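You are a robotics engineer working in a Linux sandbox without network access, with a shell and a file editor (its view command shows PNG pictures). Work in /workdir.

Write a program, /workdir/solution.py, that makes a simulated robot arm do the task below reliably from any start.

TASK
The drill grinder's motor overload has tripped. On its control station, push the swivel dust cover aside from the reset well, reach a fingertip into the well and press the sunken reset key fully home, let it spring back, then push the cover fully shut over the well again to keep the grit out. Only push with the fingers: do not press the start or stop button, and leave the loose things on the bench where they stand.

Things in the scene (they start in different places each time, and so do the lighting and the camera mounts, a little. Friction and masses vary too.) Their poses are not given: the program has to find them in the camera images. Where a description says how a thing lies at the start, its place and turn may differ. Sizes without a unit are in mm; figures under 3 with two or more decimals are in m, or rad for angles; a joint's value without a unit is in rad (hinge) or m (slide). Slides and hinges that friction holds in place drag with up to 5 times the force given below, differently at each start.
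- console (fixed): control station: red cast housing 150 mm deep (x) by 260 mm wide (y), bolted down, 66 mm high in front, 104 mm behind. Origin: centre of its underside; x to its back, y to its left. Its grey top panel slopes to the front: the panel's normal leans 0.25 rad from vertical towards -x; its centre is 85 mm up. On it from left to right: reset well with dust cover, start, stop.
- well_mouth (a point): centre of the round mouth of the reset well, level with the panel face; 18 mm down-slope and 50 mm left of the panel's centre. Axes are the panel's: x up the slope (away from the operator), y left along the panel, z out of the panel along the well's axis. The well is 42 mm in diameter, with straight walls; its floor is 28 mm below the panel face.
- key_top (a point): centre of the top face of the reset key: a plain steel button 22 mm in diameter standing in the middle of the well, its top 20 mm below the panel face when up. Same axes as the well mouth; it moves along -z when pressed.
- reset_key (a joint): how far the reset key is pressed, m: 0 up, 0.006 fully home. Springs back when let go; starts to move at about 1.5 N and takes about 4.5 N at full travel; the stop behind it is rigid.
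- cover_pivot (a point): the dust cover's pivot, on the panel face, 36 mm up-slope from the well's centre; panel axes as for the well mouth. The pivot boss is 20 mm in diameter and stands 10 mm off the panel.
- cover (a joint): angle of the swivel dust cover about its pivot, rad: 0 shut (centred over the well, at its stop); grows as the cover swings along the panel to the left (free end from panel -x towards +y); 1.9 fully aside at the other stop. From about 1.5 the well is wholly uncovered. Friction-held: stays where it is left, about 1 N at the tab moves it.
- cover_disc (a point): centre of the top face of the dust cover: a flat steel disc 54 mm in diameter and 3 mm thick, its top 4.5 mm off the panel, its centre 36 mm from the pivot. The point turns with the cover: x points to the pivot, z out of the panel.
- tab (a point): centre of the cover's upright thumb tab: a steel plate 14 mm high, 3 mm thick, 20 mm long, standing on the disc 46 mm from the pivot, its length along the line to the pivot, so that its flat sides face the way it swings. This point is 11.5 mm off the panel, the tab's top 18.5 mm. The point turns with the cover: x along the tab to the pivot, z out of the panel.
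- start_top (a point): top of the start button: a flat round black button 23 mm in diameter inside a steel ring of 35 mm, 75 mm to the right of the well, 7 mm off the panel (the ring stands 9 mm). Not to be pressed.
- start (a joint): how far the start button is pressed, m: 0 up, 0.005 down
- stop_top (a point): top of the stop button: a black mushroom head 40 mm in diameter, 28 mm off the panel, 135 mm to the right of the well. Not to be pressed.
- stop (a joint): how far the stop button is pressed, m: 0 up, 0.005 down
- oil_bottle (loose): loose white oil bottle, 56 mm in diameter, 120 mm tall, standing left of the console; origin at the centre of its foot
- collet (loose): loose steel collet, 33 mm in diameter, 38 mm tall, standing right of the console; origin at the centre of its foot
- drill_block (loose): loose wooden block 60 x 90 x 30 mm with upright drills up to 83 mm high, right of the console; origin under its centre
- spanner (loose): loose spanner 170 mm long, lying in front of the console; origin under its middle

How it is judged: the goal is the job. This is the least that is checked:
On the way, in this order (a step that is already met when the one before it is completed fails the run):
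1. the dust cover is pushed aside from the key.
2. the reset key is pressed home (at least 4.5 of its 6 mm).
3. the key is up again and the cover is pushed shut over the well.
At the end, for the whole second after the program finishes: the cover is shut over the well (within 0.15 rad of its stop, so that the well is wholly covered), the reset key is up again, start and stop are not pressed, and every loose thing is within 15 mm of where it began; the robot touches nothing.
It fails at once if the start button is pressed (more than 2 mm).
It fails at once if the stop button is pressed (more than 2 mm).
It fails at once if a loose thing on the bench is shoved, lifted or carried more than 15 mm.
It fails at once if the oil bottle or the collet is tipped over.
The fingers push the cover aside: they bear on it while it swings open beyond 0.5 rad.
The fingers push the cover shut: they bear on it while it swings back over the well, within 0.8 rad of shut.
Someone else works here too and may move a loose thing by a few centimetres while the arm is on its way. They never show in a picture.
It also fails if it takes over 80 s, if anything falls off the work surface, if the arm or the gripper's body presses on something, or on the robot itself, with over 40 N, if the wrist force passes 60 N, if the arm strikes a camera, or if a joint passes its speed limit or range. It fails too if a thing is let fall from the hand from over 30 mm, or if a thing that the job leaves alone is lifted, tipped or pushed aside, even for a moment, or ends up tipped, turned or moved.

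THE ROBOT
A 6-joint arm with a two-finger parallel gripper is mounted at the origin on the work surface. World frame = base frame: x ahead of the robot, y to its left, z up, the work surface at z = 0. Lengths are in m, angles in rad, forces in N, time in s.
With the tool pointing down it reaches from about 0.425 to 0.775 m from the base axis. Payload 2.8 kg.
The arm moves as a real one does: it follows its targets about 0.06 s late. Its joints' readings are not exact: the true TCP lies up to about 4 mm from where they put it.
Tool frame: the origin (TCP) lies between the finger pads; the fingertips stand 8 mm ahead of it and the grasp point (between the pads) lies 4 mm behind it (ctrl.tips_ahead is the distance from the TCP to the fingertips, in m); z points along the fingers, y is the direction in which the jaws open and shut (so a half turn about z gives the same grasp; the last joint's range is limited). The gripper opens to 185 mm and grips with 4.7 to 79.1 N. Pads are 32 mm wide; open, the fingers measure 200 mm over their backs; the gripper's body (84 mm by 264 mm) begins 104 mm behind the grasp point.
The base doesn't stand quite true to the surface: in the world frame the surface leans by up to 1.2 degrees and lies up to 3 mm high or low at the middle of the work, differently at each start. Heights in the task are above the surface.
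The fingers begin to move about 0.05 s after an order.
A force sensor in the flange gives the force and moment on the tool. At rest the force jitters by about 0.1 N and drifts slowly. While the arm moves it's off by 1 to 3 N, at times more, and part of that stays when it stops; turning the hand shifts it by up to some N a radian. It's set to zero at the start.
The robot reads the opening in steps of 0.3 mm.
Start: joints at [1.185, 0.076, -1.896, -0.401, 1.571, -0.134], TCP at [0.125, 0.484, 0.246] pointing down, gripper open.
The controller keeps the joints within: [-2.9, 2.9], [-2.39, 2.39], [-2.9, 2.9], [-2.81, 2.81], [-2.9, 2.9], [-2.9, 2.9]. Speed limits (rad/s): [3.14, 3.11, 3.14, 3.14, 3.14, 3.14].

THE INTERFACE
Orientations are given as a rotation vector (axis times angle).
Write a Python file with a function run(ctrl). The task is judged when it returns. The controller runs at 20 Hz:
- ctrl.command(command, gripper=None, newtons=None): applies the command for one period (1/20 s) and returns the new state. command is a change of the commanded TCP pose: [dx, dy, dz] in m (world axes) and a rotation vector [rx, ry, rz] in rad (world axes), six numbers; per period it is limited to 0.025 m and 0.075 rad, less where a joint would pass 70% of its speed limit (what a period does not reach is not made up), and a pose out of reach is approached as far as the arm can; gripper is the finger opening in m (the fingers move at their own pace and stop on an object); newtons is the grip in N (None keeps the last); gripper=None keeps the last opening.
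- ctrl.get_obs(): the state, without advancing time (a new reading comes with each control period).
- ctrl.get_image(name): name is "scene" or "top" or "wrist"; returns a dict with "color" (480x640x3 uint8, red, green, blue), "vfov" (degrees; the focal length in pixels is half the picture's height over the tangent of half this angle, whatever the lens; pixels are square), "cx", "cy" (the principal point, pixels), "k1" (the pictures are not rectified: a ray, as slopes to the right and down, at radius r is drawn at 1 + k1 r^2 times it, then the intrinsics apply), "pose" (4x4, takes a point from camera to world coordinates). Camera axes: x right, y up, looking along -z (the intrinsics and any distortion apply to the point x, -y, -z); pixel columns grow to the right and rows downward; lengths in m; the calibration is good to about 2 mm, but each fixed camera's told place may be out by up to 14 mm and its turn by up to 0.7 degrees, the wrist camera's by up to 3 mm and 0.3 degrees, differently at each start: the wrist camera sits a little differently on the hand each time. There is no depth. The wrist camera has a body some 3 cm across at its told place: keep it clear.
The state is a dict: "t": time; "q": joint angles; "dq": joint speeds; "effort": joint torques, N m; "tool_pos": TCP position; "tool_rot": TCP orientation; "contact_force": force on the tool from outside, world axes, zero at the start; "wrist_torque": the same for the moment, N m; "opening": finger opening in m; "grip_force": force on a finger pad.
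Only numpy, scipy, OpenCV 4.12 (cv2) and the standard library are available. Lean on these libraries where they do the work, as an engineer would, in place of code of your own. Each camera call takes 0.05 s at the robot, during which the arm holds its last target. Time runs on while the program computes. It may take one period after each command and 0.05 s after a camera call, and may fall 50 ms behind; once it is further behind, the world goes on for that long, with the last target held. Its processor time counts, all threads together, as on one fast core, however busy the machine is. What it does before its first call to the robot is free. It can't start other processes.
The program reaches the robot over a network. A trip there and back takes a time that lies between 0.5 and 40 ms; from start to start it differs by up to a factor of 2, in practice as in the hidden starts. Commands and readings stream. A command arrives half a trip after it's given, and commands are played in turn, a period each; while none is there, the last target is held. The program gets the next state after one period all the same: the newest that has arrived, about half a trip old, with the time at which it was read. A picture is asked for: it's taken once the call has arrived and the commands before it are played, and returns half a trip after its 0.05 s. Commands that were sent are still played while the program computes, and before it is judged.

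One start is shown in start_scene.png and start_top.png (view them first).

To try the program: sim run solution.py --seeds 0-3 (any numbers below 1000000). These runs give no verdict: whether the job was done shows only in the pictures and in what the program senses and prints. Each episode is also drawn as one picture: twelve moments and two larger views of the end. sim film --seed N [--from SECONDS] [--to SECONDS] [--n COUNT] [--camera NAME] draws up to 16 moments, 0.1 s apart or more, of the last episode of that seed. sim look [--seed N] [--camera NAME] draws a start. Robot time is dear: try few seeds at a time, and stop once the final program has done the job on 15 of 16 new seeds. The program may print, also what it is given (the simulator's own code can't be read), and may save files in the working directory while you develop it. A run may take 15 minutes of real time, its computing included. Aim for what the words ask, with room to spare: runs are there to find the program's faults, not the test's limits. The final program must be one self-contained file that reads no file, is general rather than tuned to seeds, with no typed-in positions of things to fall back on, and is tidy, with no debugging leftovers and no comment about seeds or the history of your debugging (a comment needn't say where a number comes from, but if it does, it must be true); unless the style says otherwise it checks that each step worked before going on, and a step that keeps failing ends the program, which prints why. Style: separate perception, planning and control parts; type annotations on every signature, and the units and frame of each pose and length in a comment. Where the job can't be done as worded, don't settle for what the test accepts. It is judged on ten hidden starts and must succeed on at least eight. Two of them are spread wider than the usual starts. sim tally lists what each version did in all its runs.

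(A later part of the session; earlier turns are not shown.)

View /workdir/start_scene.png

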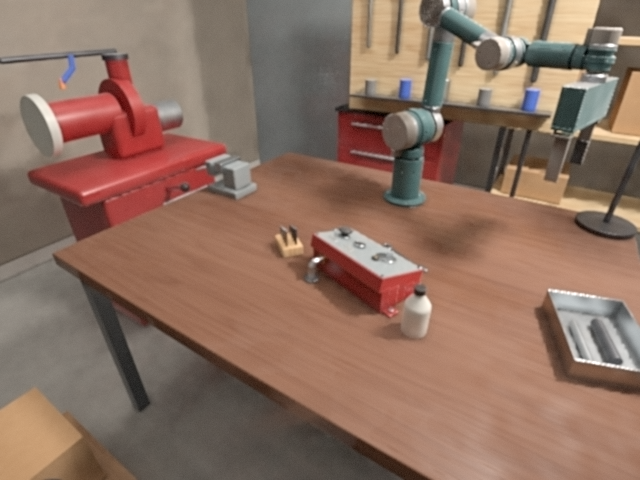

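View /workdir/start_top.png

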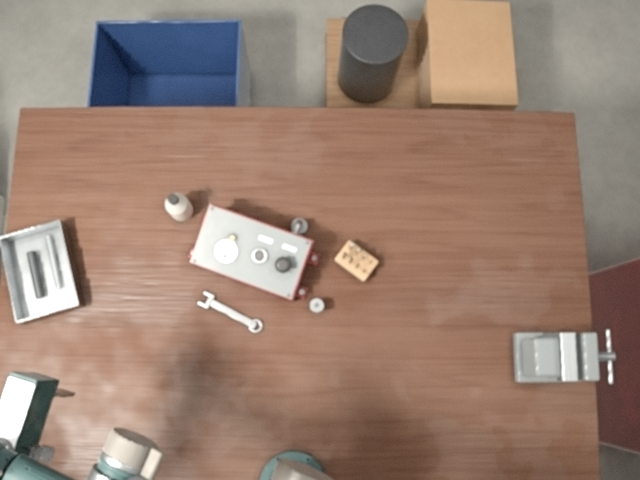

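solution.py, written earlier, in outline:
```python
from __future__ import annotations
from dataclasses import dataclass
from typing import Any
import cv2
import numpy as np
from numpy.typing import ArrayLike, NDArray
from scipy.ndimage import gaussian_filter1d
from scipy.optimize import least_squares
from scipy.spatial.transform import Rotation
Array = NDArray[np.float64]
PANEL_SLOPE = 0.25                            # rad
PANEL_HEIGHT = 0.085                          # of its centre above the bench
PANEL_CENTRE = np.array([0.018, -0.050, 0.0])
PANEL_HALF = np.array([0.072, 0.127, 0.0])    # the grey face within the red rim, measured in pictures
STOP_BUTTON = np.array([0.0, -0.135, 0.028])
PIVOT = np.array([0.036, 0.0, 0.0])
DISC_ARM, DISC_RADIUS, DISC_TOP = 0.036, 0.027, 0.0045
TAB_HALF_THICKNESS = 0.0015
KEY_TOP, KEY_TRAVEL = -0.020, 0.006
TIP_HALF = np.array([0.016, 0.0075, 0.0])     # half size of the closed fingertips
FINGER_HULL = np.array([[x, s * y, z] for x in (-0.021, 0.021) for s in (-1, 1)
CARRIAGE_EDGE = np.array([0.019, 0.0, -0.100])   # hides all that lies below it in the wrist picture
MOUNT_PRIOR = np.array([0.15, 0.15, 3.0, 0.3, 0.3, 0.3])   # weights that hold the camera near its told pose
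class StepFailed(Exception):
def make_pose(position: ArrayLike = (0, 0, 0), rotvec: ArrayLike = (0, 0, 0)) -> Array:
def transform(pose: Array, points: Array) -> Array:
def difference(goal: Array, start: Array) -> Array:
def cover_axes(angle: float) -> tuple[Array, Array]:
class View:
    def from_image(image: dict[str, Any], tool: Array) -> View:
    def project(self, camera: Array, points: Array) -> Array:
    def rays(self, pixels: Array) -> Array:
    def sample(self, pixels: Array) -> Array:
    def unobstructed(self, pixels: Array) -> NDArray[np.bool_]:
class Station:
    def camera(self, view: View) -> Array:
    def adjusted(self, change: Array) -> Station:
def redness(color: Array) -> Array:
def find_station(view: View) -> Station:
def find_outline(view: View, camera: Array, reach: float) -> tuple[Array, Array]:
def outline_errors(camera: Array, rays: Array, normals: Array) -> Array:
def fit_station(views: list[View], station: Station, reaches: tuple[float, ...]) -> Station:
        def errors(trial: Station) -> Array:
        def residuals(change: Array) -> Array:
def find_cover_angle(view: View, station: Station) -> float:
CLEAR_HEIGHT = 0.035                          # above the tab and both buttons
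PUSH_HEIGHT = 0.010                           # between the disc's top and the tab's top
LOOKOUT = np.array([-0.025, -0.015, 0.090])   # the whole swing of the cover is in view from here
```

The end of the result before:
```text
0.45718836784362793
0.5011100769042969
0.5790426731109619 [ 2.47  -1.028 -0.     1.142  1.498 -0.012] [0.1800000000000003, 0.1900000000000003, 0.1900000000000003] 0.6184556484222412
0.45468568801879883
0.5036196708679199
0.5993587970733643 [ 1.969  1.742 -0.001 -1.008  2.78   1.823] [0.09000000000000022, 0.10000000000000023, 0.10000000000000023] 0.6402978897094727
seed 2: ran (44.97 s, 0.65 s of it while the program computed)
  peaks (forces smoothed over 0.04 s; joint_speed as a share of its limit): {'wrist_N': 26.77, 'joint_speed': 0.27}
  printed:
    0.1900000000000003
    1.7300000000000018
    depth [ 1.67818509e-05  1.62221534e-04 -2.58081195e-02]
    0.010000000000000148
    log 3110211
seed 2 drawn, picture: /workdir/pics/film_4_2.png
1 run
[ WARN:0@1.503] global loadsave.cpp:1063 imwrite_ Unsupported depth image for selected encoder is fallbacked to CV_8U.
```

```bash
cd /workdir; cat > an.py <<'E'
import pickle,sys,numpy as np,cv2
from solution import *
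np.set_printoptions(precision=2,suppress=True,linewidth=200)
L,I=pickle.load(open('data/r_%s.pkl'%sys.argv[1],'rb'))
want=sys.argv[2].split(',');stride=int(sys.argv[3]) if len(sys.argv)>3 else 1
C=None
for i,(c,o,names,st,goal) in enumerate(L):
    if any(w in names for w in want) and i%stride==0:
        Pi=np.linalg.inv(st[0]);T=make_pose(o['tool_pos'],o['tool_rot'])
        print('%.2f'%o['t'],'/'.join(n[:5] for n in names[1:3]),(Pi@T@[0,0,.008,1])[:3]*1e3,(Pi@goal@[0,0,.008,1])[:3]*1e3,'F',Pi[:3,:3]@o['contact_force'],'r',difference(goal,T)[3:]*1e3)
ims=[d['color'] for n,d,*_ in I]
while len(ims)%4: ims.append(ims[0]*0)
cv2.imwrite('m.png',cv2.resize(np.vstack([np.hstack(ims[i:i+4]) for i in range(0,len(ims),4)])[...,::-1],None,fx=.75,fy=.75,interpolation=cv2.INTER_AREA))
E
python3 an.py 3110211 touch_panel,press_key 2
```

```bash
cd /workdir; python3 an.py 3110211 push_cover 3
```

View /workdir/m.png

```text
10.15 follo/go [-26.42 -14.73  90.17] [-25. -15.  90.] F [-2.59 -2.06 -0.06] r [ 0.76 -1.12 -0.97]
10.25 follo/go [-25.51 -14.52  89.76] [-23.7  -15.37  88.98] F [-3.05 -2.94  0.37] r [ 0.7  -0.16 -0.97]
10.35 follo/go [-21.76 -14.52  87.82] [-19.9  -16.46  86.  ] F [-3.54 -1.4   0.75] r [ 1.26  1.87 -1.74]
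10.45 follo/go [-15.79 -16.22  83.36] [-13.89 -18.17  81.27] F [-3.4  -1.29  0.94] r [ 1.9   1.95 -2.22]
10.55 follo/go [ -8.37 -18.61  77.16] [ -6.1  -20.4   75.15] F [-2.89 -1.07  0.42] r [ 1.89  1.05 -1.47]
10.65 follo/go [  0.23 -21.23  70.02] [  2.88 -22.97  68.1 ] F [-2.28 -0.77 -0.13] r [ 1.91  0.3  -1.11]
10.75 follo/go [  9.56 -23.99  62.37] [ 12.39 -25.68  60.62] F [-2.41 -1.12  0.31] r [ 1.91 -0.28 -0.89]
10.85 follo/go [ 18.93 -26.72  54.76] [ 21.72 -28.35  53.29] F [-2.96 -2.36  1.09] r [ 1.91 -0.73 -0.71]
10.95 follo/go [ 27.63 -29.25  47.74] [ 30.18 -30.77  46.64] F [-2.17 -2.02  0.77] r [ 1.89 -1.05 -0.53]
11.05 follo/go [ 35.08 -31.34  41.9 ] [ 37.15 -32.76  41.17] F [-2.49 -0.86  1.38] r [ 1.59 -1.01 -0.65]
11.15 follo/go [ 40.92 -33.05  37.88] [ 42.1  -34.17  37.28] F [-2.96 -1.03  0.18] r [ 1.2  -0.12 -0.39]
11.25 follo/go [ 44.38 -34.16  35.74] [ 44.67 -34.91  35.26] F [-3.22 -1.62  0.58] r [0.97 0.73 0.01]
11.35 rest/settl [ 45.29 -34.48  35.4 ] [ 45. -35.  35.] F [-2.75 -1.69  1.29] r [0.79 1.33 0.17]
11.45 rest/settl [ 45.29 -34.44  35.4 ] [ 45. -35.  35.] F [-3.   -1.89  0.87] r [ 0.66  1.36 -0.  ]
11.55 follo/go [ 45.53 -34.4   35.59] [ 45.   -35.    34.65] F [-3.06 -1.64  1.16] r [ 0.62  2.24 -0.08]
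11.65 follo/go [ 46.92 -34.2   35.14] [ 45.   -35.    31.95] F [-2.95 -1.98  1.33] r [ 0.7   6.74 -0.24]
11.75 follo/go [ 47.54 -34.13  30.81] [ 45.   -35.    27.07] F [-1.87 -1.13  1.59] r [ 0.66  7.57 -0.22]
11.85 follo/go [ 47.75 -34.25  24.3 ] [ 45. -35.  21.] F [-1.67 -2.32  1.41] r [0.67 6.74 0.07]
11.95 follo/go [ 47.13 -34.38  17.3 ] [ 45.   -35.    14.93] F [-1.6  -1.58  2.26] r [0.6  4.69 0.23]
12.05 follo/go [ 45.87 -34.54  11.25] [ 45.   -35.    10.05] F [-2.08 -1.8   0.48] r [0.54 1.8  0.24]
12.15 follo/go [ 45.25 -34.59   7.7 ] [ 45.   -35.     7.35] F [-2.39 -0.91  0.25] r [0.49 0.53 0.24]
12.25 rest/settl [ 45.22 -34.58   7.06] [ 45. -35.   7.] F [-2.08 -1.43  0.96] r [0.5  0.82 0.19]
12.35 rest/settl [ 45.17 -34.6    7.06] [ 45. -35.   7.] F [-2.14 -1.69  0.64] r [0.5  0.82 0.2 ]
12.45 follo/touch [ 45.15 -34.6    7.1 ] [ 45.  -35.    6.7] F [-2.41 -1.61  0.5 ] r [0.51 0.99 0.19]
12.55 follo/touch [ 45.87 -34.52   7.64] [ 45.  -35.    6.1] F [-2.36 -2.12  0.56] r [0.57 3.6  0.15]
12.65 follo/touch [ 46.   -34.5    7.29] [ 45.  -35.    5.5] F [-2.64 -1.99  0.93] r [0.6  4.13 0.14]
12.75 follo/touch [ 45.72 -34.51   6.33] [ 45.  -35.    4.9] F [-2.14 -1.56  0.78] r [0.58 3.21 0.11]
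12.85 follo/touch [ 45.5  -34.52   5.43] [ 45.  -35.    4.3] F [-2.79 -1.48  1.47] r [0.57 2.49 0.08]
12.95 follo/touch [ 45.37 -34.52   4.67] [ 45.  -35.    3.7] F [-2.23 -2.2   0.97] r [0.57 2.11 0.05]
13.05 follo/touch [ 45.29 -34.51   3.99] [ 45.  -35.    3.1] F [-2.3  -1.34  0.79] r [0.57 1.89 0.02]
13.15 follo/touch [ 45.22 -34.51   3.34] [ 45.  -35.    2.5] F [-2.22 -1.78  1.  ] r [0.57 1.74 0.01]
13.25 follo/touch [ 45.16 -34.5    2.71] [ 45.  -35.    1.9] F [-2.81 -1.43  1.55] r [ 0.58  1.62 -0.02]
13.35 follo/touch [ 45.11 -34.5    2.09] [ 45.  -35.    1.3] F [-2.72 -1.89  0.56] r [ 0.59  1.51 -0.05]
13.45 follo/touch [ 45.05 -34.49   1.47] [ 45.  -35.    0.7] F [-3.   -2.15  1.17] r [ 0.59  1.42 -0.08]
13.55 follo/touch [ 45.06 -34.49   1.01] [ 45.  -35.    0.1] F [-17.62  -4.55  22.62] r [ 0.67  1.76 -0.13]
13.65 rest/touch [ 45.06 -34.48   1.01] [ 45.  -35.   -0.2] F [-17.09  -4.34  24.33] r [ 0.69  2.54 -0.14]
13.75 rest/touch [ 45.05 -34.49   1.01] [ 45.  -35.   -0.2] F [-16.78  -4.13  23.89] r [ 0.69  2.55 -0.13]
13.85 follo/lift [ 45.05 -34.49   1.01] [ 45.  -35.    0.1] F [-16.91  -4.58  23.79] r [ 0.69  2.55 -0.13]
13.95 follo/lift [ 44.86 -34.51   1.31] [ 45.   -34.96   2.44] F [-2.99 -1.21  0.21] r [ 0.59  1.59 -0.12]
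14.05 follo/lift [ 44.15 -34.66   4.13] [ 45.01 -34.9    6.79] F [-2.19 -1.4  -0.18] r [ 0.52 -1.5  -0.11]
14.15 follo/lift [ 44.61 -34.74  10.52] [ 45.02 -34.81  12.58] F [-1.49 -1.57  0.06] r [ 0.56 -0.33 -0.11]
14.25 follo/lift [ 44.94 -34.84  17.84] [ 45.03 -34.72  19.02] F [-2.54 -1.58 -0.04] r [ 0.59  1.08 -0.12]
14.35 follo/lift [ 44.69 -35.01  24.56] [ 45.04 -34.63  25.24] F [-2.72 -2.06 -0.09] r [ 0.59  1.06 -0.12]
14.45 follo/lift [ 44.06 -35.2   29.94] [ 45.05 -34.55  30.41] F [-2.84 -1.65  0.1 ] r [0.31 0.11 0.87]
14.55 follo/lift [ 44.5  -35.23  33.96] [ 45.05 -34.5   33.81] F [-3.4  -1.53 -0.09] r [0.15 0.87 1.58]
22.72 follo/go [-24.47 -14.8   90.71] [-24.79 -14.87  89.53] F [-2.26 -1.65  1.16] r [0.16 2.05 0.26]
22.82 follo/go [-23.76 -14.53  87.79] [-23.13 -13.88  85.88] F [-2.29 -1.55  2.04] r [0.25 0.53 0.25]
22.92 follo/go [-21.77 -13.83  80.92] [-20.03 -12.02  79.07] F [-2.59 -2.03  1.64] r [ 0.38 -1.67  0.27]
23.02 follo/go [-20.09 -12.44  70.85] [-15.92  -9.55  70.03] F [-3.23 -1.95  2.02] r [-0.01 -7.15  1.84]
23.12 follo/go [-16.27  -9.88  60.34] [-11.35  -6.81  59.96] F [-3.09 -2.72  1.42] r [-0.67 -9.39  2.09]
23.22 follo/go [-12.01  -7.08  50.04] [-6.93 -4.16 50.24] F [-1.64 -1.31  0.62] r [ -1.34 -10.7    1.99]
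23.32 follo/go [-8.43 -4.67 41.08] [-3.26 -1.96 42.18] F [-2.62 -1.82  0.75] r [ -1.87 -12.01   1.85]
23.42 follo/go [-5.68 -3.11 34.83] [-0.84 -0.51 36.86] F [-2.55 -1.54  0.56] r [ -1.5  -12.4    2.17]
23.52 rest/settl [-2.96 -1.89 32.91] [ 0.  0. 35.] F [-2.97 -1.81  0.77] r [-0.73 -8.67  2.2 ]
23.62 rest/settl [-1.55 -1.07 33.63] [ 0.  0. 35.] F [-2.51 -1.67  0.92] r [-0.38 -4.83  1.43]
23.72 follo/go [-1.19 -0.59 33.9 ] [ 0.  0. 35.] F [-3.13 -1.91  0.85] r [-0.07 -3.63  0.76]
23.82 follo/go [ 0.22 -0.1  34.85] [ 0.   0.  33.7] F [-2.79 -2.21  1.65] r [-0.21  1.46  0.33]
23.92 follo/go [ 1.73  0.33 33.23] [ 0.   -0.   30.04] F [-3.08 -2.35  1.87] r [-0.44  6.09  0.23]
24.02 follo/go [ 2.04  0.66 27.72] [ 0.    0.   24.64] F [-2.35 -2.29  1.06] r [-0.42  5.79  0.24]
24.12 follo/go [ 2.06  0.98 21.  ] [ 0.    0.   18.43] F [-1.95 -1.22  0.67] r [-0.34  4.84  0.25]
24.22 follo/go [ 1.97  1.26 14.58] [ 0.  -0.  12.5] F [-1.9  -1.44  1.5 ] r [-0.29  4.26  0.24]
24.32 follo/go [1.64 1.44 9.21] [0.   0.   7.86] F [-2.69 -2.43  0.42] r [-0.22  3.37  0.25]
24.42 follo/go [1.3  1.52 5.89] [0.   0.   5.33] F [-2.77 -2.21  0.71] r [ 0.14  2.54 -0.9 ]
24.52 rest/settl [0.81 1.45 5.12] [ 0. -0.  5.] F [-2.48 -1.7   1.24] r [ 0.33  1.91 -1.47]
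24.62 rest/settl [0.33 1.01 4.94] [ 0. -0.  5.] F [-2.16 -1.71  0.82] r [ 0.49  0.91 -1.09]
24.72 settl/go [0.13 0.42 4.79] [ 0. -0.  5.] F [-2.32 -2.01  0.74] r [ 0.64  0.21 -0.3 ]
24.82 settl/go [-0.13 -0.33  4.6 ] [ 0. -0.  5.] F [-2.75 -1.59  0.89] r [ 0.85 -0.69  0.64]
24.92 settl/go [-0.22 -0.69  4.56] [ 0. -0.  5.] F [-2.25 -1.74  0.62] r [ 0.94 -1.    1.05]
25.02 settl/go [ 0.11 -0.66  5.04] [ 0. -0.  5.] F [-2.41 -1.33  0.76] r [0.88 0.16 0.99]
25.12 settl/go [ 0.37 -0.51  5.47] [ 0. -0.  5.] F [-2.44 -1.48  0.48] r [0.43 1.15 0.88]
25.22 settl/go [ 0.37 -0.25  5.55] [ 0. -0.  5.] F [-2.39 -1.43  0.22] r [-0.48  1.27  0.65]
25.32 settl/go [ 0.36 -0.17  5.55] [ 0. -0.  5.] F [-2.73 -1.7   0.07] r [-0.76  1.26  0.58]
25.42 settl/go [ 0.36 -0.17  5.55] [ 0. -0.  5.] F [-2.55 -1.78  0.08] r [-0.77  1.27  0.58]
25.52 settl/go [ 0.36 -0.17  5.55] [ 0. -0.  5.] F [-2.55 -1.67 -0.1 ] r [-0.77  1.26  0.58]
25.62 settl/go [ 0.36 -0.17  5.55] [ 0. -0.  5.] F [-2.63 -1.86 -0.03] r [-0.77  1.26  0.58]
25.72 settl/go [ 0.34 -0.13  5.55] [ 0. -0.  5.] F [-2.3  -1.85  0.32] r [-0.77  1.25  0.51]
25.82 settl/go [0.17 0.3  5.54] [ 0. -0.  5.] F [-2.33 -1.46  0.14] r [-0.76  1.15 -0.49]
25.92 settl/go [-0.36  0.65  5.02] [ 0. -0.  5.] F [-1.65 -1.96  0.07] r [-0.66 -0.21 -1.4 ]
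26.02 settl/go [-1.08  0.67  4.26] [ 0. -0.  5.] F [-1.98 -1.66  0.99] r [-0.47 -2.62 -1.69]
26.12 settl/go [-1.22  0.64  4.09] [ 0. -0.  5.] F [-1.85 -1.78  0.86] r [-0.43 -3.12 -1.67]
26.29 follo/press [-1.15  0.34  4.09] [0.   0.   4.96] F [-2.26 -1.66  0.65] r [ 0.6  -3.03 -1.42]
26.39 follo/press [-1.38  0.23  3.74] [ 0.   -0.    4.64] F [-2.45 -1.88  0.62] r [ 0.95 -3.87 -1.36]
26.49 follo/press [-1.76  0.15  2.67] [ 0.   -0.    4.02] F [-2.6  -1.77  0.92] r [ 1.29 -5.95 -1.31]
26.59 follo/press [-1.55  0.2   1.78] [-0.  -0.   3.1] F [-2.53 -2.26  0.69] r [ 1.38 -5.74 -1.28]
26.69 follo/press [-1.03  0.34  0.98] [ 0.   -0.    1.92] F [-2.52 -2.22  0.94] r [ 1.3  -4.05 -1.27]
26.79 follo/press [-0.76  0.45 -0.18] [ 0.   -0.    0.52] F [-2.65 -2.44  1.66] r [ 1.23 -3.08 -1.26]
26.89 follo/press [-0.61  0.55 -1.62] [-0.    0.   -1.06] F [-2.45 -2.17  1.3 ] r [ 1.19 -2.5  -1.27]
26.99 follo/press [-0.53  0.64 -3.25] [-0.   -0.   -2.78] F [-3.51 -1.42  0.91] r [ 1.16 -2.14 -1.26]
27.09 follo/press [-0.49  0.73 -4.99] [ 0.   -0.   -4.58] F [-2.89 -1.87  0.67] r [ 1.15 -1.91 -1.26]
27.19 follo/press [-0.47  0.82 -6.79] [ 0.    0.   -6.42] F [-2.42 -1.91  0.32] r [ 1.13 -1.75 -1.26]
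27.29 follo/press [-0.47  0.9  -8.58] [ 0.    0.   -8.22] F [-2.83 -1.81  0.86] r [ 1.13 -1.66 -1.26]
27.39 follo/press [ -0.42   0.77 -10.32] [-0.   -0.   -9.94] F [-3.31 -1.58  0.74] r [ 1.14 -1.62 -0.89]
27.49 follo/press [ -0.31   0.48 -11.95] [  0.     0.   -11.52] F [-2.08 -1.93  0.63] r [ 1.31 -1.59 -0.74]
27.59 follo/press [ -0.22   0.25 -13.41] [  0.     0.   -12.92] F [-2.87 -2.19  1.08] r [ 1.4  -1.57 -0.42]
27.69 follo/press [ -0.18   0.12 -14.64] [  0.   -0.  -14.1] F [-2.48 -1.48  1.09] r [ 1.45 -1.55 -0.24]
27.79 follo/press [ -0.15   0.05 -15.61] [  0.     0.   -15.02] F [-2.18 -1.53  1.14] r [ 1.49 -1.52 -0.16]
27.89 follo/press [ -0.14   0.03 -16.29] [  0.    -0.   -15.64] F [-2.37 -1.74  1.44] r [ 1.51 -1.52 -0.15]
27.99 follo/press [ -0.13   0.02 -16.66] [  0.    -0.   -15.96] F [-2.54 -1.21  1.02] r [ 1.53 -1.49 -0.15]
28.09 rest/press [ -0.11   0.02 -16.72] [  0.   0. -16.] F [-2.6  -1.23  0.83] r [ 1.53 -1.42 -0.17]
28.19 rest/press [ -0.1    0.02 -16.72] [  0.   0. -16.] F [-2.19 -1.47  0.81] r [ 1.54 -1.41 -0.19]
28.29 rest/press [ -0.11   0.02 -16.72] [  0.   0. -16.] F [-2.71 -1.49  1.1 ] r [ 1.53 -1.41 -0.2 ]
28.39 follo/press [ -0.04   0.04 -16.71] [  0.    -0.   -16.25] F [-2.23 -1.33  1.22] r [ 1.51 -1.13 -0.22]
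28.49 follo/press [ -0.12   0.04 -17.18] [  0.     0.   -16.75] F [-2.64 -1.09  0.79] r [ 1.54 -1.19 -0.27]
28.59 follo/press [ -0.21   0.05 -17.84] [  0.    -0.   -17.25] F [-2.35 -1.79  0.51] r [ 1.58 -1.54 -0.33]
28.69 follo/press [ -0.     0.12 -18.31] [  0.    -0.   -17.75] F [-1.87 -1.72  0.86] r [ 1.57 -1.16 -0.39]
28.79 follo/press [ -0.05   0.13 -18.83] [  0.    -0.   -18.25] F [-1.92 -1.54  1.34] r [ 1.59 -1.25 -0.43]
28.89 follo/press [ -0.1    0.14 -19.33] [  0.    -0.   -18.75] F [-1.97 -1.48  0.87] r [ 1.6  -1.32 -0.49]
28.99 follo/press [ -0.09   0.12 -19.8 ] [  0.     0.   -19.25] F [-2.86 -0.2   2.77] r [ 1.51 -1.24 -0.42]
29.09 follo/press [ -0.09   0.12 -20.27] [  0.     0.   -19.75] F [-3.6  -0.53  2.44] r [ 1.5  -1.19 -0.41]
29.19 follo/press [ -0.09   0.12 -20.78] [  0.     0.   -20.25] F [-3.35 -0.85  3.3 ] r [ 1.5  -1.21 -0.41]
29.29 follo/press [ -0.08   0.12 -21.29] [  0.    -0.   -20.75] F [-3.89 -0.99  3.47] r [ 1.39 -1.22 -0.36]
29.39 follo/press [ -0.09   0.12 -21.8 ] [  0.    -0.   -21.25] F [-3.88 -0.88  3.63] r [ 1.27 -1.26 -0.33]
29.49 follo/press [ -0.09   0.13 -22.3 ] [ -0.    -0.   -21.75] F [-3.65 -0.7   3.93] r [ 1.23 -1.27 -0.32]
29.59 follo/press [ -0.08   0.13 -22.8 ] [  0.     0.   -22.25] F [-3.92 -0.88  4.66] r [ 1.22 -1.25 -0.32]
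29.69 follo/press [ -0.09   0.13 -23.3 ] [  0.    -0.   -22.75] F [-4.3  -0.74  4.52] r [ 1.21 -1.26 -0.33]
29.79 follo/press [ -0.08   0.13 -23.8 ] [  0.     0.   -23.25] F [-4.42 -0.97  4.69] r [ 1.21 -1.25 -0.32]
29.89 follo/press [ -0.08   0.14 -24.3 ] [  0.     0.   -23.75] F [-4.91 -1.25  4.99] r [ 1.19 -1.24 -0.32]
29.99 follo/press [ -0.08   0.14 -24.8 ] [  0.     0.   -24.25] F [-4.51 -1.58  5.3 ] r [ 1.2  -1.26 -0.33]
30.09 follo/press [ -0.07   0.14 -25.29] [  0.    -0.   -24.75] F [-4.71 -1.26  5.32] r [ 1.2  -1.22 -0.33]
30.19 follo/press [ -0.03   0.15 -25.67] [  0.    -0.   -25.25] F [-10.09  -2.53  14.57] r [ 1.21 -0.89 -0.37]
30.29 rest/press [  0.01   0.16 -25.81] [  0.    0.  -25.5] F [-15.77  -4.05  23.63] r [ 1.22 -0.45 -0.4 ]
30.39 rest/press [  0.01   0.16 -25.81] [  0.    0.  -25.5] F [-15.63  -3.82  23.63] r [ 1.22 -0.43 -0.4 ]
30.49 rest/press [  0.02   0.16 -25.8 ] [  0.    0.  -25.5] F [-15.91  -4.3   23.39] r [ 1.21 -0.42 -0.4 ]
30.59 rest/press [  0.02   0.16 -25.81] [  0.    0.  -25.5] F [-15.94  -4.12  23.76] r [ 1.21 -0.43 -0.39]
30.69 follo/press [  0.02   0.16 -25.81] [  0.    0.  -25.1] F [-15.97  -4.23  23.5 ] r [ 1.21 -0.43 -0.39]
30.79 follo/press [  0.03   0.17 -25.75] [  0.     0.   -24.31] F [-16.88  -4.02  19.79] r [ 1.2  -0.36 -0.4 ]
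30.89 follo/press [ -0.02   0.15 -25.51] [  0.    -0.   -23.52] F [-7.74 -1.77  4.97] r [ 1.2 -1.  -0.4]
30.99 follo/press [  0.15   0.14 -24.85] [  0.     0.   -22.73] F [-6.78 -2.35  4.51] r [ 1.2  -0.84 -0.38]
31.09 follo/press [  0.34   0.15 -24.04] [  0.     0.   -21.94] F [-6.35 -1.94  4.09] r [ 1.2  -0.7  -0.38]
31.19 follo/press [  0.64   0.14 -22.88] [  0.    -0.   -21.15] F [-5.99 -2.19  3.42] r [ 1.21 -0.36 -0.36]
31.29 follo/press [  1.21   0.2  -21.46] [  0.     0.   -20.35] F [-4.96 -2.18  2.66] r [ 1.12  0.94 -0.35]
31.39 follo/press [  1.65   0.24 -20.25] [  0.     0.   -19.56] F [-4.19 -1.54  1.68] r [ 1.06  1.89 -0.34]
31.49 follo/press [  1.84   0.22 -19.26] [  0.    -0.   -18.77] F [-2.53 -1.71  0.08] r [ 1.05  2.28 -0.33]
31.59 follo/press [  1.25   0.06 -18.57] [  0.    -0.   -17.98] F [-2.76 -1.74 -0.54] r [ 1.14  1.09 -0.32]
31.69 follo/press [  0.71  -0.09 -17.9 ] [  0.     0.   -17.19] F [-2.74 -1.52  0.3 ] r [ 1.22 -0.01 -0.31]
31.79 follo/press [  0.43  -0.18 -17.17] [  0.   -0.  -16.4] F [-2.37 -1.62 -0.01] r [ 1.26 -0.59 -0.32]
31.89 follo/lift [  0.33  -0.24 -16.44] [  0.    -0.   -15.78] F [-2.41 -1.02 -0.08] r [ 1.28 -0.75 -0.32]
31.99 follo/lift [ -0.1   -0.37 -15.58] [  0.02  -0.01 -14.06] F [-2.64 -1.35 -0.78] r [ 1.36 -2.19 -0.22]
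32.09 follo/lift [ -0.25  -0.53 -12.8 ] [  0.04  -0.02 -10.73] F [-2.8  -2.19 -0.49] r [ 1.21 -2.82  0.55]
32.19 follo/lift [-0.01 -0.69 -8.14] [ 0.08 -0.04 -6.02] F [-2.3  -0.8  -0.67] r [ 1.   -2.27  1.16]
32.29 follo/lift [ 0.24 -0.76 -2.31] [ 0.13 -0.06 -0.26] F [-1.86 -1.64 -0.27] r [ 0.8  -1.64  1.49]
32.39 follo/lift [ 0.36 -0.54  4.23] [ 0.19 -0.08  6.17] F [-3.07 -0.84 -0.06] r [ 0.61 -1.12  1.07]
32.49 follo/lift [ 0.49 -0.44 11.04] [ 0.24 -0.1  12.83] F [-2.8  -1.92  0.21] r [ 0.42 -0.68  0.89]
32.59 follo/lift [ 0.37 -0.43 17.65] [ 0.3  -0.13 19.26] F [-2.88 -2.37  0.27] r [ 0.26 -0.7   0.79]
32.69 follo/lift [-0.1  -0.5  23.57] [ 0.34 -0.15 25.02] F [-2.51 -1.76  0.09] r [ 0.17 -1.34  0.72]
32.79 follo/lift [-0.88 -0.52 28.29] [ 0.38 -0.16 29.73] F [-1.85 -1.67  0.07] r [ 0.13 -2.69  0.48]
32.89 follo/lift [-1.77 -0.48 31.53] [ 0.41 -0.18 33.06] F [-3.2  -1.54  0.04] r [ 0.16 -4.39  0.06]
32.99 follo/lift [-1.51 -0.25 33.58] [ 0.43 -0.18 34.78] F [-2.88 -1.63  0.34] r [ 0.12 -4.07 -0.31]
```

```text
14.70 follo/go [ 45.27 -34.79  35.04] [ 44.58 -34.3   33.99] F [-2.21 -1.8  -0.2 ] r [-0.05  2.36  1.74]
14.85 follo/go [ 42.09 -31.4   35.4 ] [ 37.77 -31.61  34.09] F [-1.41 -1.57  0.11] r [-1.73  4.31  0.92]
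15.00 follo/go [ 27.43 -26.5   34.6 ] [ 24.39 -26.33  34.29] F [-2.8  -2.16  0.82] r [-0.71  1.15  0.36]
15.15 follo/go [ 10.54 -19.82  35.1 ] [  7.66 -19.74  34.54] F [-2.02 -1.3   0.9 ] r [-0.68  1.14 -0.29]
15.30 follo/go [ -5.07 -13.11  36.94] [ -8.38 -13.41  34.77] F [-2.66 -1.25  1.33] r [-0.89  4.82 -0.76]
15.45 follo/go [-17.69  -8.26  37.08] [-19.86  -8.88  34.94] F [-2.41 -1.84  1.62] r [-0.61  4.63 -1.05]
15.60 rest/settl [-23.84  -6.43  36.07] [-24.02  -7.24  35.  ] F [-3.19 -1.71  0.85] r [ 0.03  1.88 -0.97]
15.75 rest/settl [-23.95  -6.48  35.89] [-24.02  -7.24  35.  ] F [-2.58 -1.6   0.67] r [ 0.35  1.86 -0.6 ]
15.90 settl/go [-24.11  -6.51  35.59] [-24.02  -7.24  35.  ] F [-2.13 -1.02  0.73] r [ 0.42  1.21 -0.6 ]
16.05 follo/push_ [-24.15  -6.49  35.06] [-24.02  -7.24  34.54] F [-2.5  -1.5   1.35] r [ 0.45  0.86 -0.6 ]
16.20 follo/push_ [-23.54  -6.27  33.32] [-24.02  -7.24  32.2 ] F [-2.25 -1.72  1.02] r [ 0.34  2.28 -0.6 ]
16.35 follo/push_ [-23.05  -6.54  29.46] [-24.02  -7.24  28.25] F [-1.57 -1.43  1.36] r [0.32 2.66 0.62]
16.50 follo/push_ [-23.6   -7.12  24.23] [-24.02  -7.24  23.35] F [-1.81 -1.91  0.7 ] r [0.81 1.04 0.73]
16.65 follo/push_ [-23.76  -7.41  19.  ] [-24.02  -7.24  18.31] F [-2.4  -1.79  0.93] r [1.09 0.46 0.91]
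16.80 follo/push_ [-23.83  -7.53  14.44] [-24.02  -7.24  13.97] F [-3.06 -2.08  0.76] r [1.28 0.21 0.93]
16.95 follo/push_ [-23.85  -7.57  11.28] [-24.02  -7.24  11.03] F [-2.32 -2.04  0.98] r [1.39 0.18 0.87]
17.10 rest/settl [-23.86  -7.4   10.02] [-24.02  -7.24  10.  ] F [-2.58 -1.45  0.46] r [0.83 0.25 0.67]
17.25 rest/settl [-23.79  -7.32  10.06] [-24.02  -7.24  10.  ] F [-2.66 -1.68  0.5 ] r [0.59 0.52 0.56]
17.40 follo/push_ [-23.79  -7.3   10.06] [-24.02  -7.    10.  ] F [-2.99 -1.69  0.58] r [0.51 0.52 0.56]
17.55 follo/push_ [-23.79  -7.29  10.07] [-23.98  -5.74  10.  ] F [-2.7  -2.11  0.6 ] r [0.44 0.54 0.86]
17.70 follo/push_ [-25.37  -5.22   9.51] [-23.84  -3.45  10.  ] F [-2.6  -2.47  0.08] r [-1.02 -2.56  2.23]
17.85 follo/push_ [-24.9   -1.33   9.06] [-23.41  -0.21  10.  ] F [-2.71 -2.08  0.92] r [-0.9  -3.31  1.13]
18.00 follo/push_ [-24.05   2.31   9.13] [-22.54   3.84  10.  ] F [-6.06 -5.89 -0.08] r [ 1.2  -3.53  1.33]
18.15 follo/push_ [-22.37   7.46   9.35] [-21.01   8.49  10.  ] F [-6.83 -5.15 -2.77] r [ 0.57 -2.89  0.53]
18.30 follo/push_ [-19.65  12.82   9.72] [-18.69  13.49  10.  ] F [-7.27 -4.19 -2.15] r [ 0.18 -1.4   0.05]
18.45 follo/push_ [-16.25  18.04   9.95] [-15.5   18.52  10.  ] F [-7.35 -3.66 -2.91] r [-0.02 -0.49 -0.11]
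18.60 follo/push_ [-12.18  22.92  10.04] [-11.48  23.27  10.  ] F [-7.77 -3.56 -4.16] r [-0.12 -0.12 -0.13]
18.75 follo/push_ [-7.38 27.24 10.12] [-6.74 27.46 10.  ] F [-7.57 -2.73 -3.92] r [-0.21  0.26 -0.11]
18.90 follo/push_ [-2.15 30.78 10.16] [-1.54 30.89 10.  ] F [-7.75 -2.32 -4.67] r [-0.26  0.41 -0.08]
19.05 follo/push_ [ 3.31 33.44 10.2 ] [ 3.84 33.44 10.  ] F [-8.5  -2.31 -4.53] r [-0.26  0.61 -0.  ]
19.20 follo/push_ [ 8.63 35.24 10.22] [ 9.08 35.14 10.  ] F [-8.08 -2.05 -4.15] r [-0.21  0.72  0.06]
19.35 follo/push_ [13.48 36.34 10.3 ] [13.88 36.09 10.  ] F [-7.3  -4.09 -3.9 ] r [0.87 1.09 0.38]
19.50 follo/push_ [17.67 37.31 10.56] [18.01 36.47 10.  ] F [-7.01 -5.58 -2.22] r [1.46 1.95 0.69]
19.65 follo/push_ [21.01 37.48 10.6 ] [21.27 36.51 10.  ] F [-7.85 -5.3  -1.54] r [1.91 2.02 0.32]
19.80 follo/push_ [23.44 37.37 10.61] [23.57 36.37 10.  ] F [-7.96 -4.65 -1.15] r [2.31 2.05 0.17]
19.95 follo/push_ [24.86 37.27 10.62] [24.82 36.26 10.  ] F [-7.84 -3.84 -1.97] r [2.53 2.11 0.05]
20.10 rest/push_ [25.24 37.26 10.63] [25.06 36.23 10.  ] F [-8.31 -3.88 -1.86] r [ 2.61  2.14 -0.01]
20.25 follo/push_ [25.24 37.26 10.63] [25.06 36.23 10.  ] F [-8.15 -3.85 -1.44] r [ 2.61  2.13 -0.02]
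20.40 follo/push_ [25.27 37.28 10.71] [23.59 36.86 10.24] F [-8.16 -3.32 -2.99] r [ 2.55  2.28 -0.03]
20.55 follo/push_ [25.18 37.43 11.54] [21.47 37.77 10.6 ] F [-3.88 -2.41 -1.32] r [1.7  4.66 1.46]
20.70 follo/lift [24.89 37.6  13.1 ] [21.5  37.83 12.02] F [-2.59 -0.77 -0.75] r [0.99 7.48 1.7 ]
20.85 follo/lift [23.79 37.43 18.01] [22.54 37.72 18.49] F [-2.64 -1.92 -0.31] r [0.68 3.74 1.22]
21.00 follo/lift [22.31 36.85 25.89] [23.92 37.57 27.14] F [-2.54 -1.34  0.22] r [ 1.04 -1.16  0.72]
21.15 follo/lift [24.64 37.23 33.75] [24.96 37.46 33.6 ] F [-3.19 -2.26  0.62] r [0.42 1.54 0.45]
33.14 follo/go [ 0.04  0.42 34.09] [ 1.8   0.91 35.  ] F [-3.35 -2.45 -0.15] r [ 0.93 -3.45 -0.04]
33.29 follo/go [ 6.72  5.28 34.46] [ 8.72  6.4  35.  ] F [-3.35 -1.85 -0.28] r [ 1.02 -2.12  0.1 ]
33.44 follo/go [18.93 14.34 35.75] [20.28 15.57 35.  ] F [-2.43 -1.79  1.07] r [ 0.68  1.54 -0.21]
33.59 follo/go [32.96 25.49 36.06] [34.38 26.77 35.  ] F [-3.64 -1.63  0.1 ] r [ 0.52  2.2  -0.47]
33.74 follo/go [47.42 36.96 36.24] [48.49 37.96 35.  ] F [-3.5  -2.65  0.28] r [ 0.36  2.66 -0.71]
33.89 follo/go [59.73 46.71 36.38] [60.05 47.14 35.  ] F [-4.05 -2.29  1.03] r [ 0.22  3.1  -0.91]
34.04 follo/go [67.31 52.8  35.92] [66.96 52.63 35.  ] F [-2.01 -1.33  0.31] r [ 0.41  2.3  -0.92]
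34.19 rest/settl [68.75 54.18 34.92] [68.34 53.72 35.  ] F [-3.01 -1.96  0.22] r [ 0.9   0.04 -0.66]
34.34 follo/push_ [68.68 54.15 34.8 ] [68.34 53.72 35.  ] F [-2.99 -1.87  0.56] r [ 0.98 -0.25 -0.63]
34.49 follo/push_ [68.02 54.04 33.53] [68.34 53.72 33.97] F [-2.52 -1.55  0.4 ] r [ 1.39 -2.79 -0.64]
34.64 follo/push_ [68.18 54.27 30.81] [68.34 53.72 31.03] F [-3.17 -1.71  0.83] r [ 1.37 -2.67 -0.63]
34.79 follo/push_ [68.96 54.78 27.09] [68.34 53.72 26.69] F [-2.28 -2.48  1.35] r [ 0.99 -0.31 -0.64]
34.94 follo/push_ [68.91 55.1  22.13] [68.34 53.72 21.65] F [-3.19 -1.83  1.09] r [ 0.91  0.17 -0.63]
35.09 follo/push_ [68.04 54.99 16.73] [68.34 53.72 16.75] F [-2.6  -1.66  0.79] r [ 1.43 -1.26 -1.44]
35.24 follo/push_ [68.05 54.31 12.45] [68.34 53.72 12.8 ] F [-1.84 -1.69  0.68] r [ 1.76 -1.59 -0.81]
35.39 follo/push_ [68.14 53.84  9.81] [68.34 53.72 10.46] F [-2.9  -1.42  0.86] r [ 1.92 -1.67 -0.23]
35.54 rest/settl [68.23 53.67  9.17] [68.34 53.72 10.  ] F [-2.68 -1.59  0.8 ] r [ 1.95 -1.49 -0.02]
35.69 settl/push_ [68.26 53.64  9.18] [68.34 53.72 10.  ] F [-2.44 -1.66  0.47] r [ 1.95 -1.43 -0.05]
35.84 settl/push_ [68.06 53.57  9.12] [68.34 53.72 10.  ] F [-2.41 -1.53  0.67] r [ 1.36 -1.62 -0.  ]
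35.99 settl/push_ [67.66 53.69  8.99] [68.34 53.72 10.  ] F [-2.02 -1.54  0.47] r [ 0.16 -2.22 -0.13]
36.14 settl/push_ [67.88 53.76  9.36] [68.34 53.72 10.  ] F [-3.   -1.29  0.51] r [-0.2  -1.45 -0.14]
36.29 follo/push_ [68.57 53.89 10.57] [68.29 53.74 10.  ] F [-2.94 -1.49  0.57] r [-0.59  0.98 -0.14]
36.44 follo/push_ [68.71 53.89 11.13] [67.55 53.98 10.  ] F [-3.37 -2.    0.52] r [-0.84  2.58 -0.13]
36.59 follo/push_ [67.4  53.5  11.05] [65.94 54.49 10.  ] F [-2.25 -1.69  0.38] r [-0.78  2.23 -0.13]
36.74 follo/push_ [65.18 53.95 11.08] [63.46 55.16 10.  ] F [-2.45 -1.7   1.07] r [-1.77  2.29  1.73]
36.89 follo/push_ [61.8  55.46 11.27] [60.13 55.84 10.  ] F [ 1.75 -3.6  -1.09] r [-2.06  2.74  0.75]
37.04 follo/push_ [57.93 56.07 11.34] [56.02 56.35 10.  ] F [ 1.76 -2.6  -1.55] r [-1.    3.2   0.69]
37.19 follo/push_ [52.96 56.4  11.32] [51.22 56.51 10.  ] F [ 2.07 -4.47 -1.96] r [-0.52  2.96  0.37]
37.34 follo/push_ [47.62 56.28 11.37] [45.87 56.13 10.  ] F [ 2.05 -2.85 -1.41] r [-0.57  3.05  0.11]
37.49 follo/push_ [41.98 55.54 11.45] [40.17 55.07 10.  ] F [ 2.58 -3.78 -1.82] r [-0.86  3.27 -0.17]
37.64 follo/push_ [36.19 53.99 11.52] [34.34 53.22 10.  ] F [ 2.58 -2.56 -1.35] r [-1.08  3.46 -0.35]
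37.79 follo/push_ [30.37 52.06 11.71] [28.63 50.58 10.  ] F [ 3.39 -2.42 -0.88] r [-1.12  4.04 -0.34]
37.94 follo/push_ [24.64 50.12 12.05] [23.27 47.2  10.  ] F [ 2.68 -2.7   0.55] r [-1.07  4.93 -1.23]
38.09 follo/push_ [19.55 46.55 12.11] [18.45 43.23 10.  ] F [ 2.15 -0.91 -0.36] r [ 0.01  5.08 -2.39]
38.24 follo/push_ [15.08 42.17 11.91] [14.31 38.85 10.  ] F [0.12 1.04 2.68] r [-1.69  3.99 -3.29]
38.39 follo/push_ [11.36 37.14 11.64] [10.96 34.28 10.  ] F [-2.33  3.79  3.47] r [-3.06  2.63 -2.7 ]
38.54 follo/push_ [ 8.48 32.01 11.47] [ 8.35 29.8  10.  ] F [-3.9   4.84  2.25] r [-2.97  1.71 -1.75]
38.69 follo/push_ [ 6.34 27.66 11.47] [ 6.45 25.62 10.  ] F [-4.47  3.97  2.17] r [-3.03  1.38 -1.57]
38.84 follo/push_ [ 4.83 23.83 11.47] [ 5.16 21.93 10.  ] F [-5.23  3.97  1.77] r [-3.    1.11 -1.5 ]
38.99 follo/push_ [ 3.88 20.61 11.47] [ 4.33 18.92 10.  ] F [-5.11  3.76  1.37] r [-2.86  0.96 -1.36]
39.14 follo/push_ [ 3.29 18.19 11.46] [ 3.85 16.68 10.  ] F [-5.45  3.72  1.34] r [-2.8   0.81 -1.28]
39.29 follo/push_ [ 3.   16.62 11.45] [ 3.61 15.32 10.  ] F [-5.56  2.87  1.06] r [-2.67  0.75 -1.18]
39.44 rest/push_ [ 2.89 15.98 11.45] [ 3.53 14.86 10.  ] F [-5.21  2.63  1.22] r [-2.63  0.71 -1.11]
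39.59 rest/push_ [ 2.88 15.96 11.45] [ 3.53 14.86 10.  ] F [-5.36  2.8   1.26] r [-2.64  0.72 -1.15]
39.74 follo/push_ [ 2.89 15.57 11.47] [ 3.45 14.27 10.  ] F [-5.54  2.84  0.47] r [-2.39  0.84 -1.35]
39.89 follo/push_ [ 2.76 14.62 11.47] [ 3.33 13.38 10.  ] F [-5.88  3.22  0.31] r [-2.5   0.8  -1.25]
40.04 follo/push_ [ 2.64 13.72 11.46] [ 3.23 12.5  10.  ] F [-6.81  2.7   1.01] r [-2.51  0.74 -1.21]
40.19 follo/push_ [ 2.52 12.81 11.44] [ 3.15 11.61 10.  ] F [-5.9   2.77  0.98] r [-2.5   0.66 -1.18]
40.34 follo/push_ [ 2.43 11.93 11.43] [ 3.08 10.72 10.  ] F [-6.12  2.99  0.99] r [-2.49  0.63 -1.19]
40.49 follo/push_ [ 2.36 11.03 11.42] [ 3.03  9.83 10.  ] F [-6.58  2.86  1.3 ] r [-2.49  0.58 -1.19]
40.64 follo/push_ [ 2.29 10.17 11.4 ] [ 3.    8.94 10.  ] F [-6.78  3.54  1.6 ] r [-2.52  0.51 -1.25]
40.79 follo/push_ [ 2.23  9.46 11.4 ] [ 2.98  8.05 10.  ] F [-6.18  4.97  1.07] r [-3.01  0.46 -1.49]
40.94 follo/push_ [ 2.21  9.37 11.48] [ 2.98  7.16 10.  ] F [-5.27  7.22 -1.43] r [-4.94  0.66 -2.46]
41.09 rest/push_ [ 2.19  9.3  11.54] [ 2.99  6.27 10.  ] F [-4.11 10.2  -3.28] r [-6.73  0.82 -3.46]
41.24 rest/push_ [ 2.18  9.29 11.55] [ 2.99  6.27 10.  ] F [-3.71 10.2  -3.35] r [-7.    0.85 -3.65]
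41.39 follo/push_ [ 2.18  9.29 11.55] [ 2.9   7.09 10.18] F [-3.7  10.1  -3.58] r [-6.99  0.85 -3.66]
41.54 follo/push_ [ 2.03  9.41 11.74] [ 2.52 10.39 10.91] F [ 0.19  1.49 -2.31] r [-4.76  1.28 -0.46]
41.69 follo/push_ [ 0.84 10.72 11.89] [ 2.21 13.08 11.51] F [-2.62 -1.81  0.06] r [-0.91 -1.33  2.26]
41.84 follo/lift [ 1.75 12.24 12.97] [ 2.11 13.14 12.9 ] F [-3.05 -1.85 -0.57] r [-0.82 -0.13  1.13]
41.99 follo/lift [ 1.84 12.27 18.56] [ 1.75 12.46 19.12] F [-2.69 -1.02  0.65] r [-0.79  0.4   0.52]
42.14 follo/lift [ 2.48 11.95 27.99] [ 1.28 11.55 27.43] F [-3.42 -2.16 -0.02] r [-1.16  3.85  0.45]
42.29 follo/lift [ 2.4  11.53 35.37] [ 0.92 10.87 33.66] F [-2.44 -1.8   1.13] r [-1.33  5.42  0.45]
```

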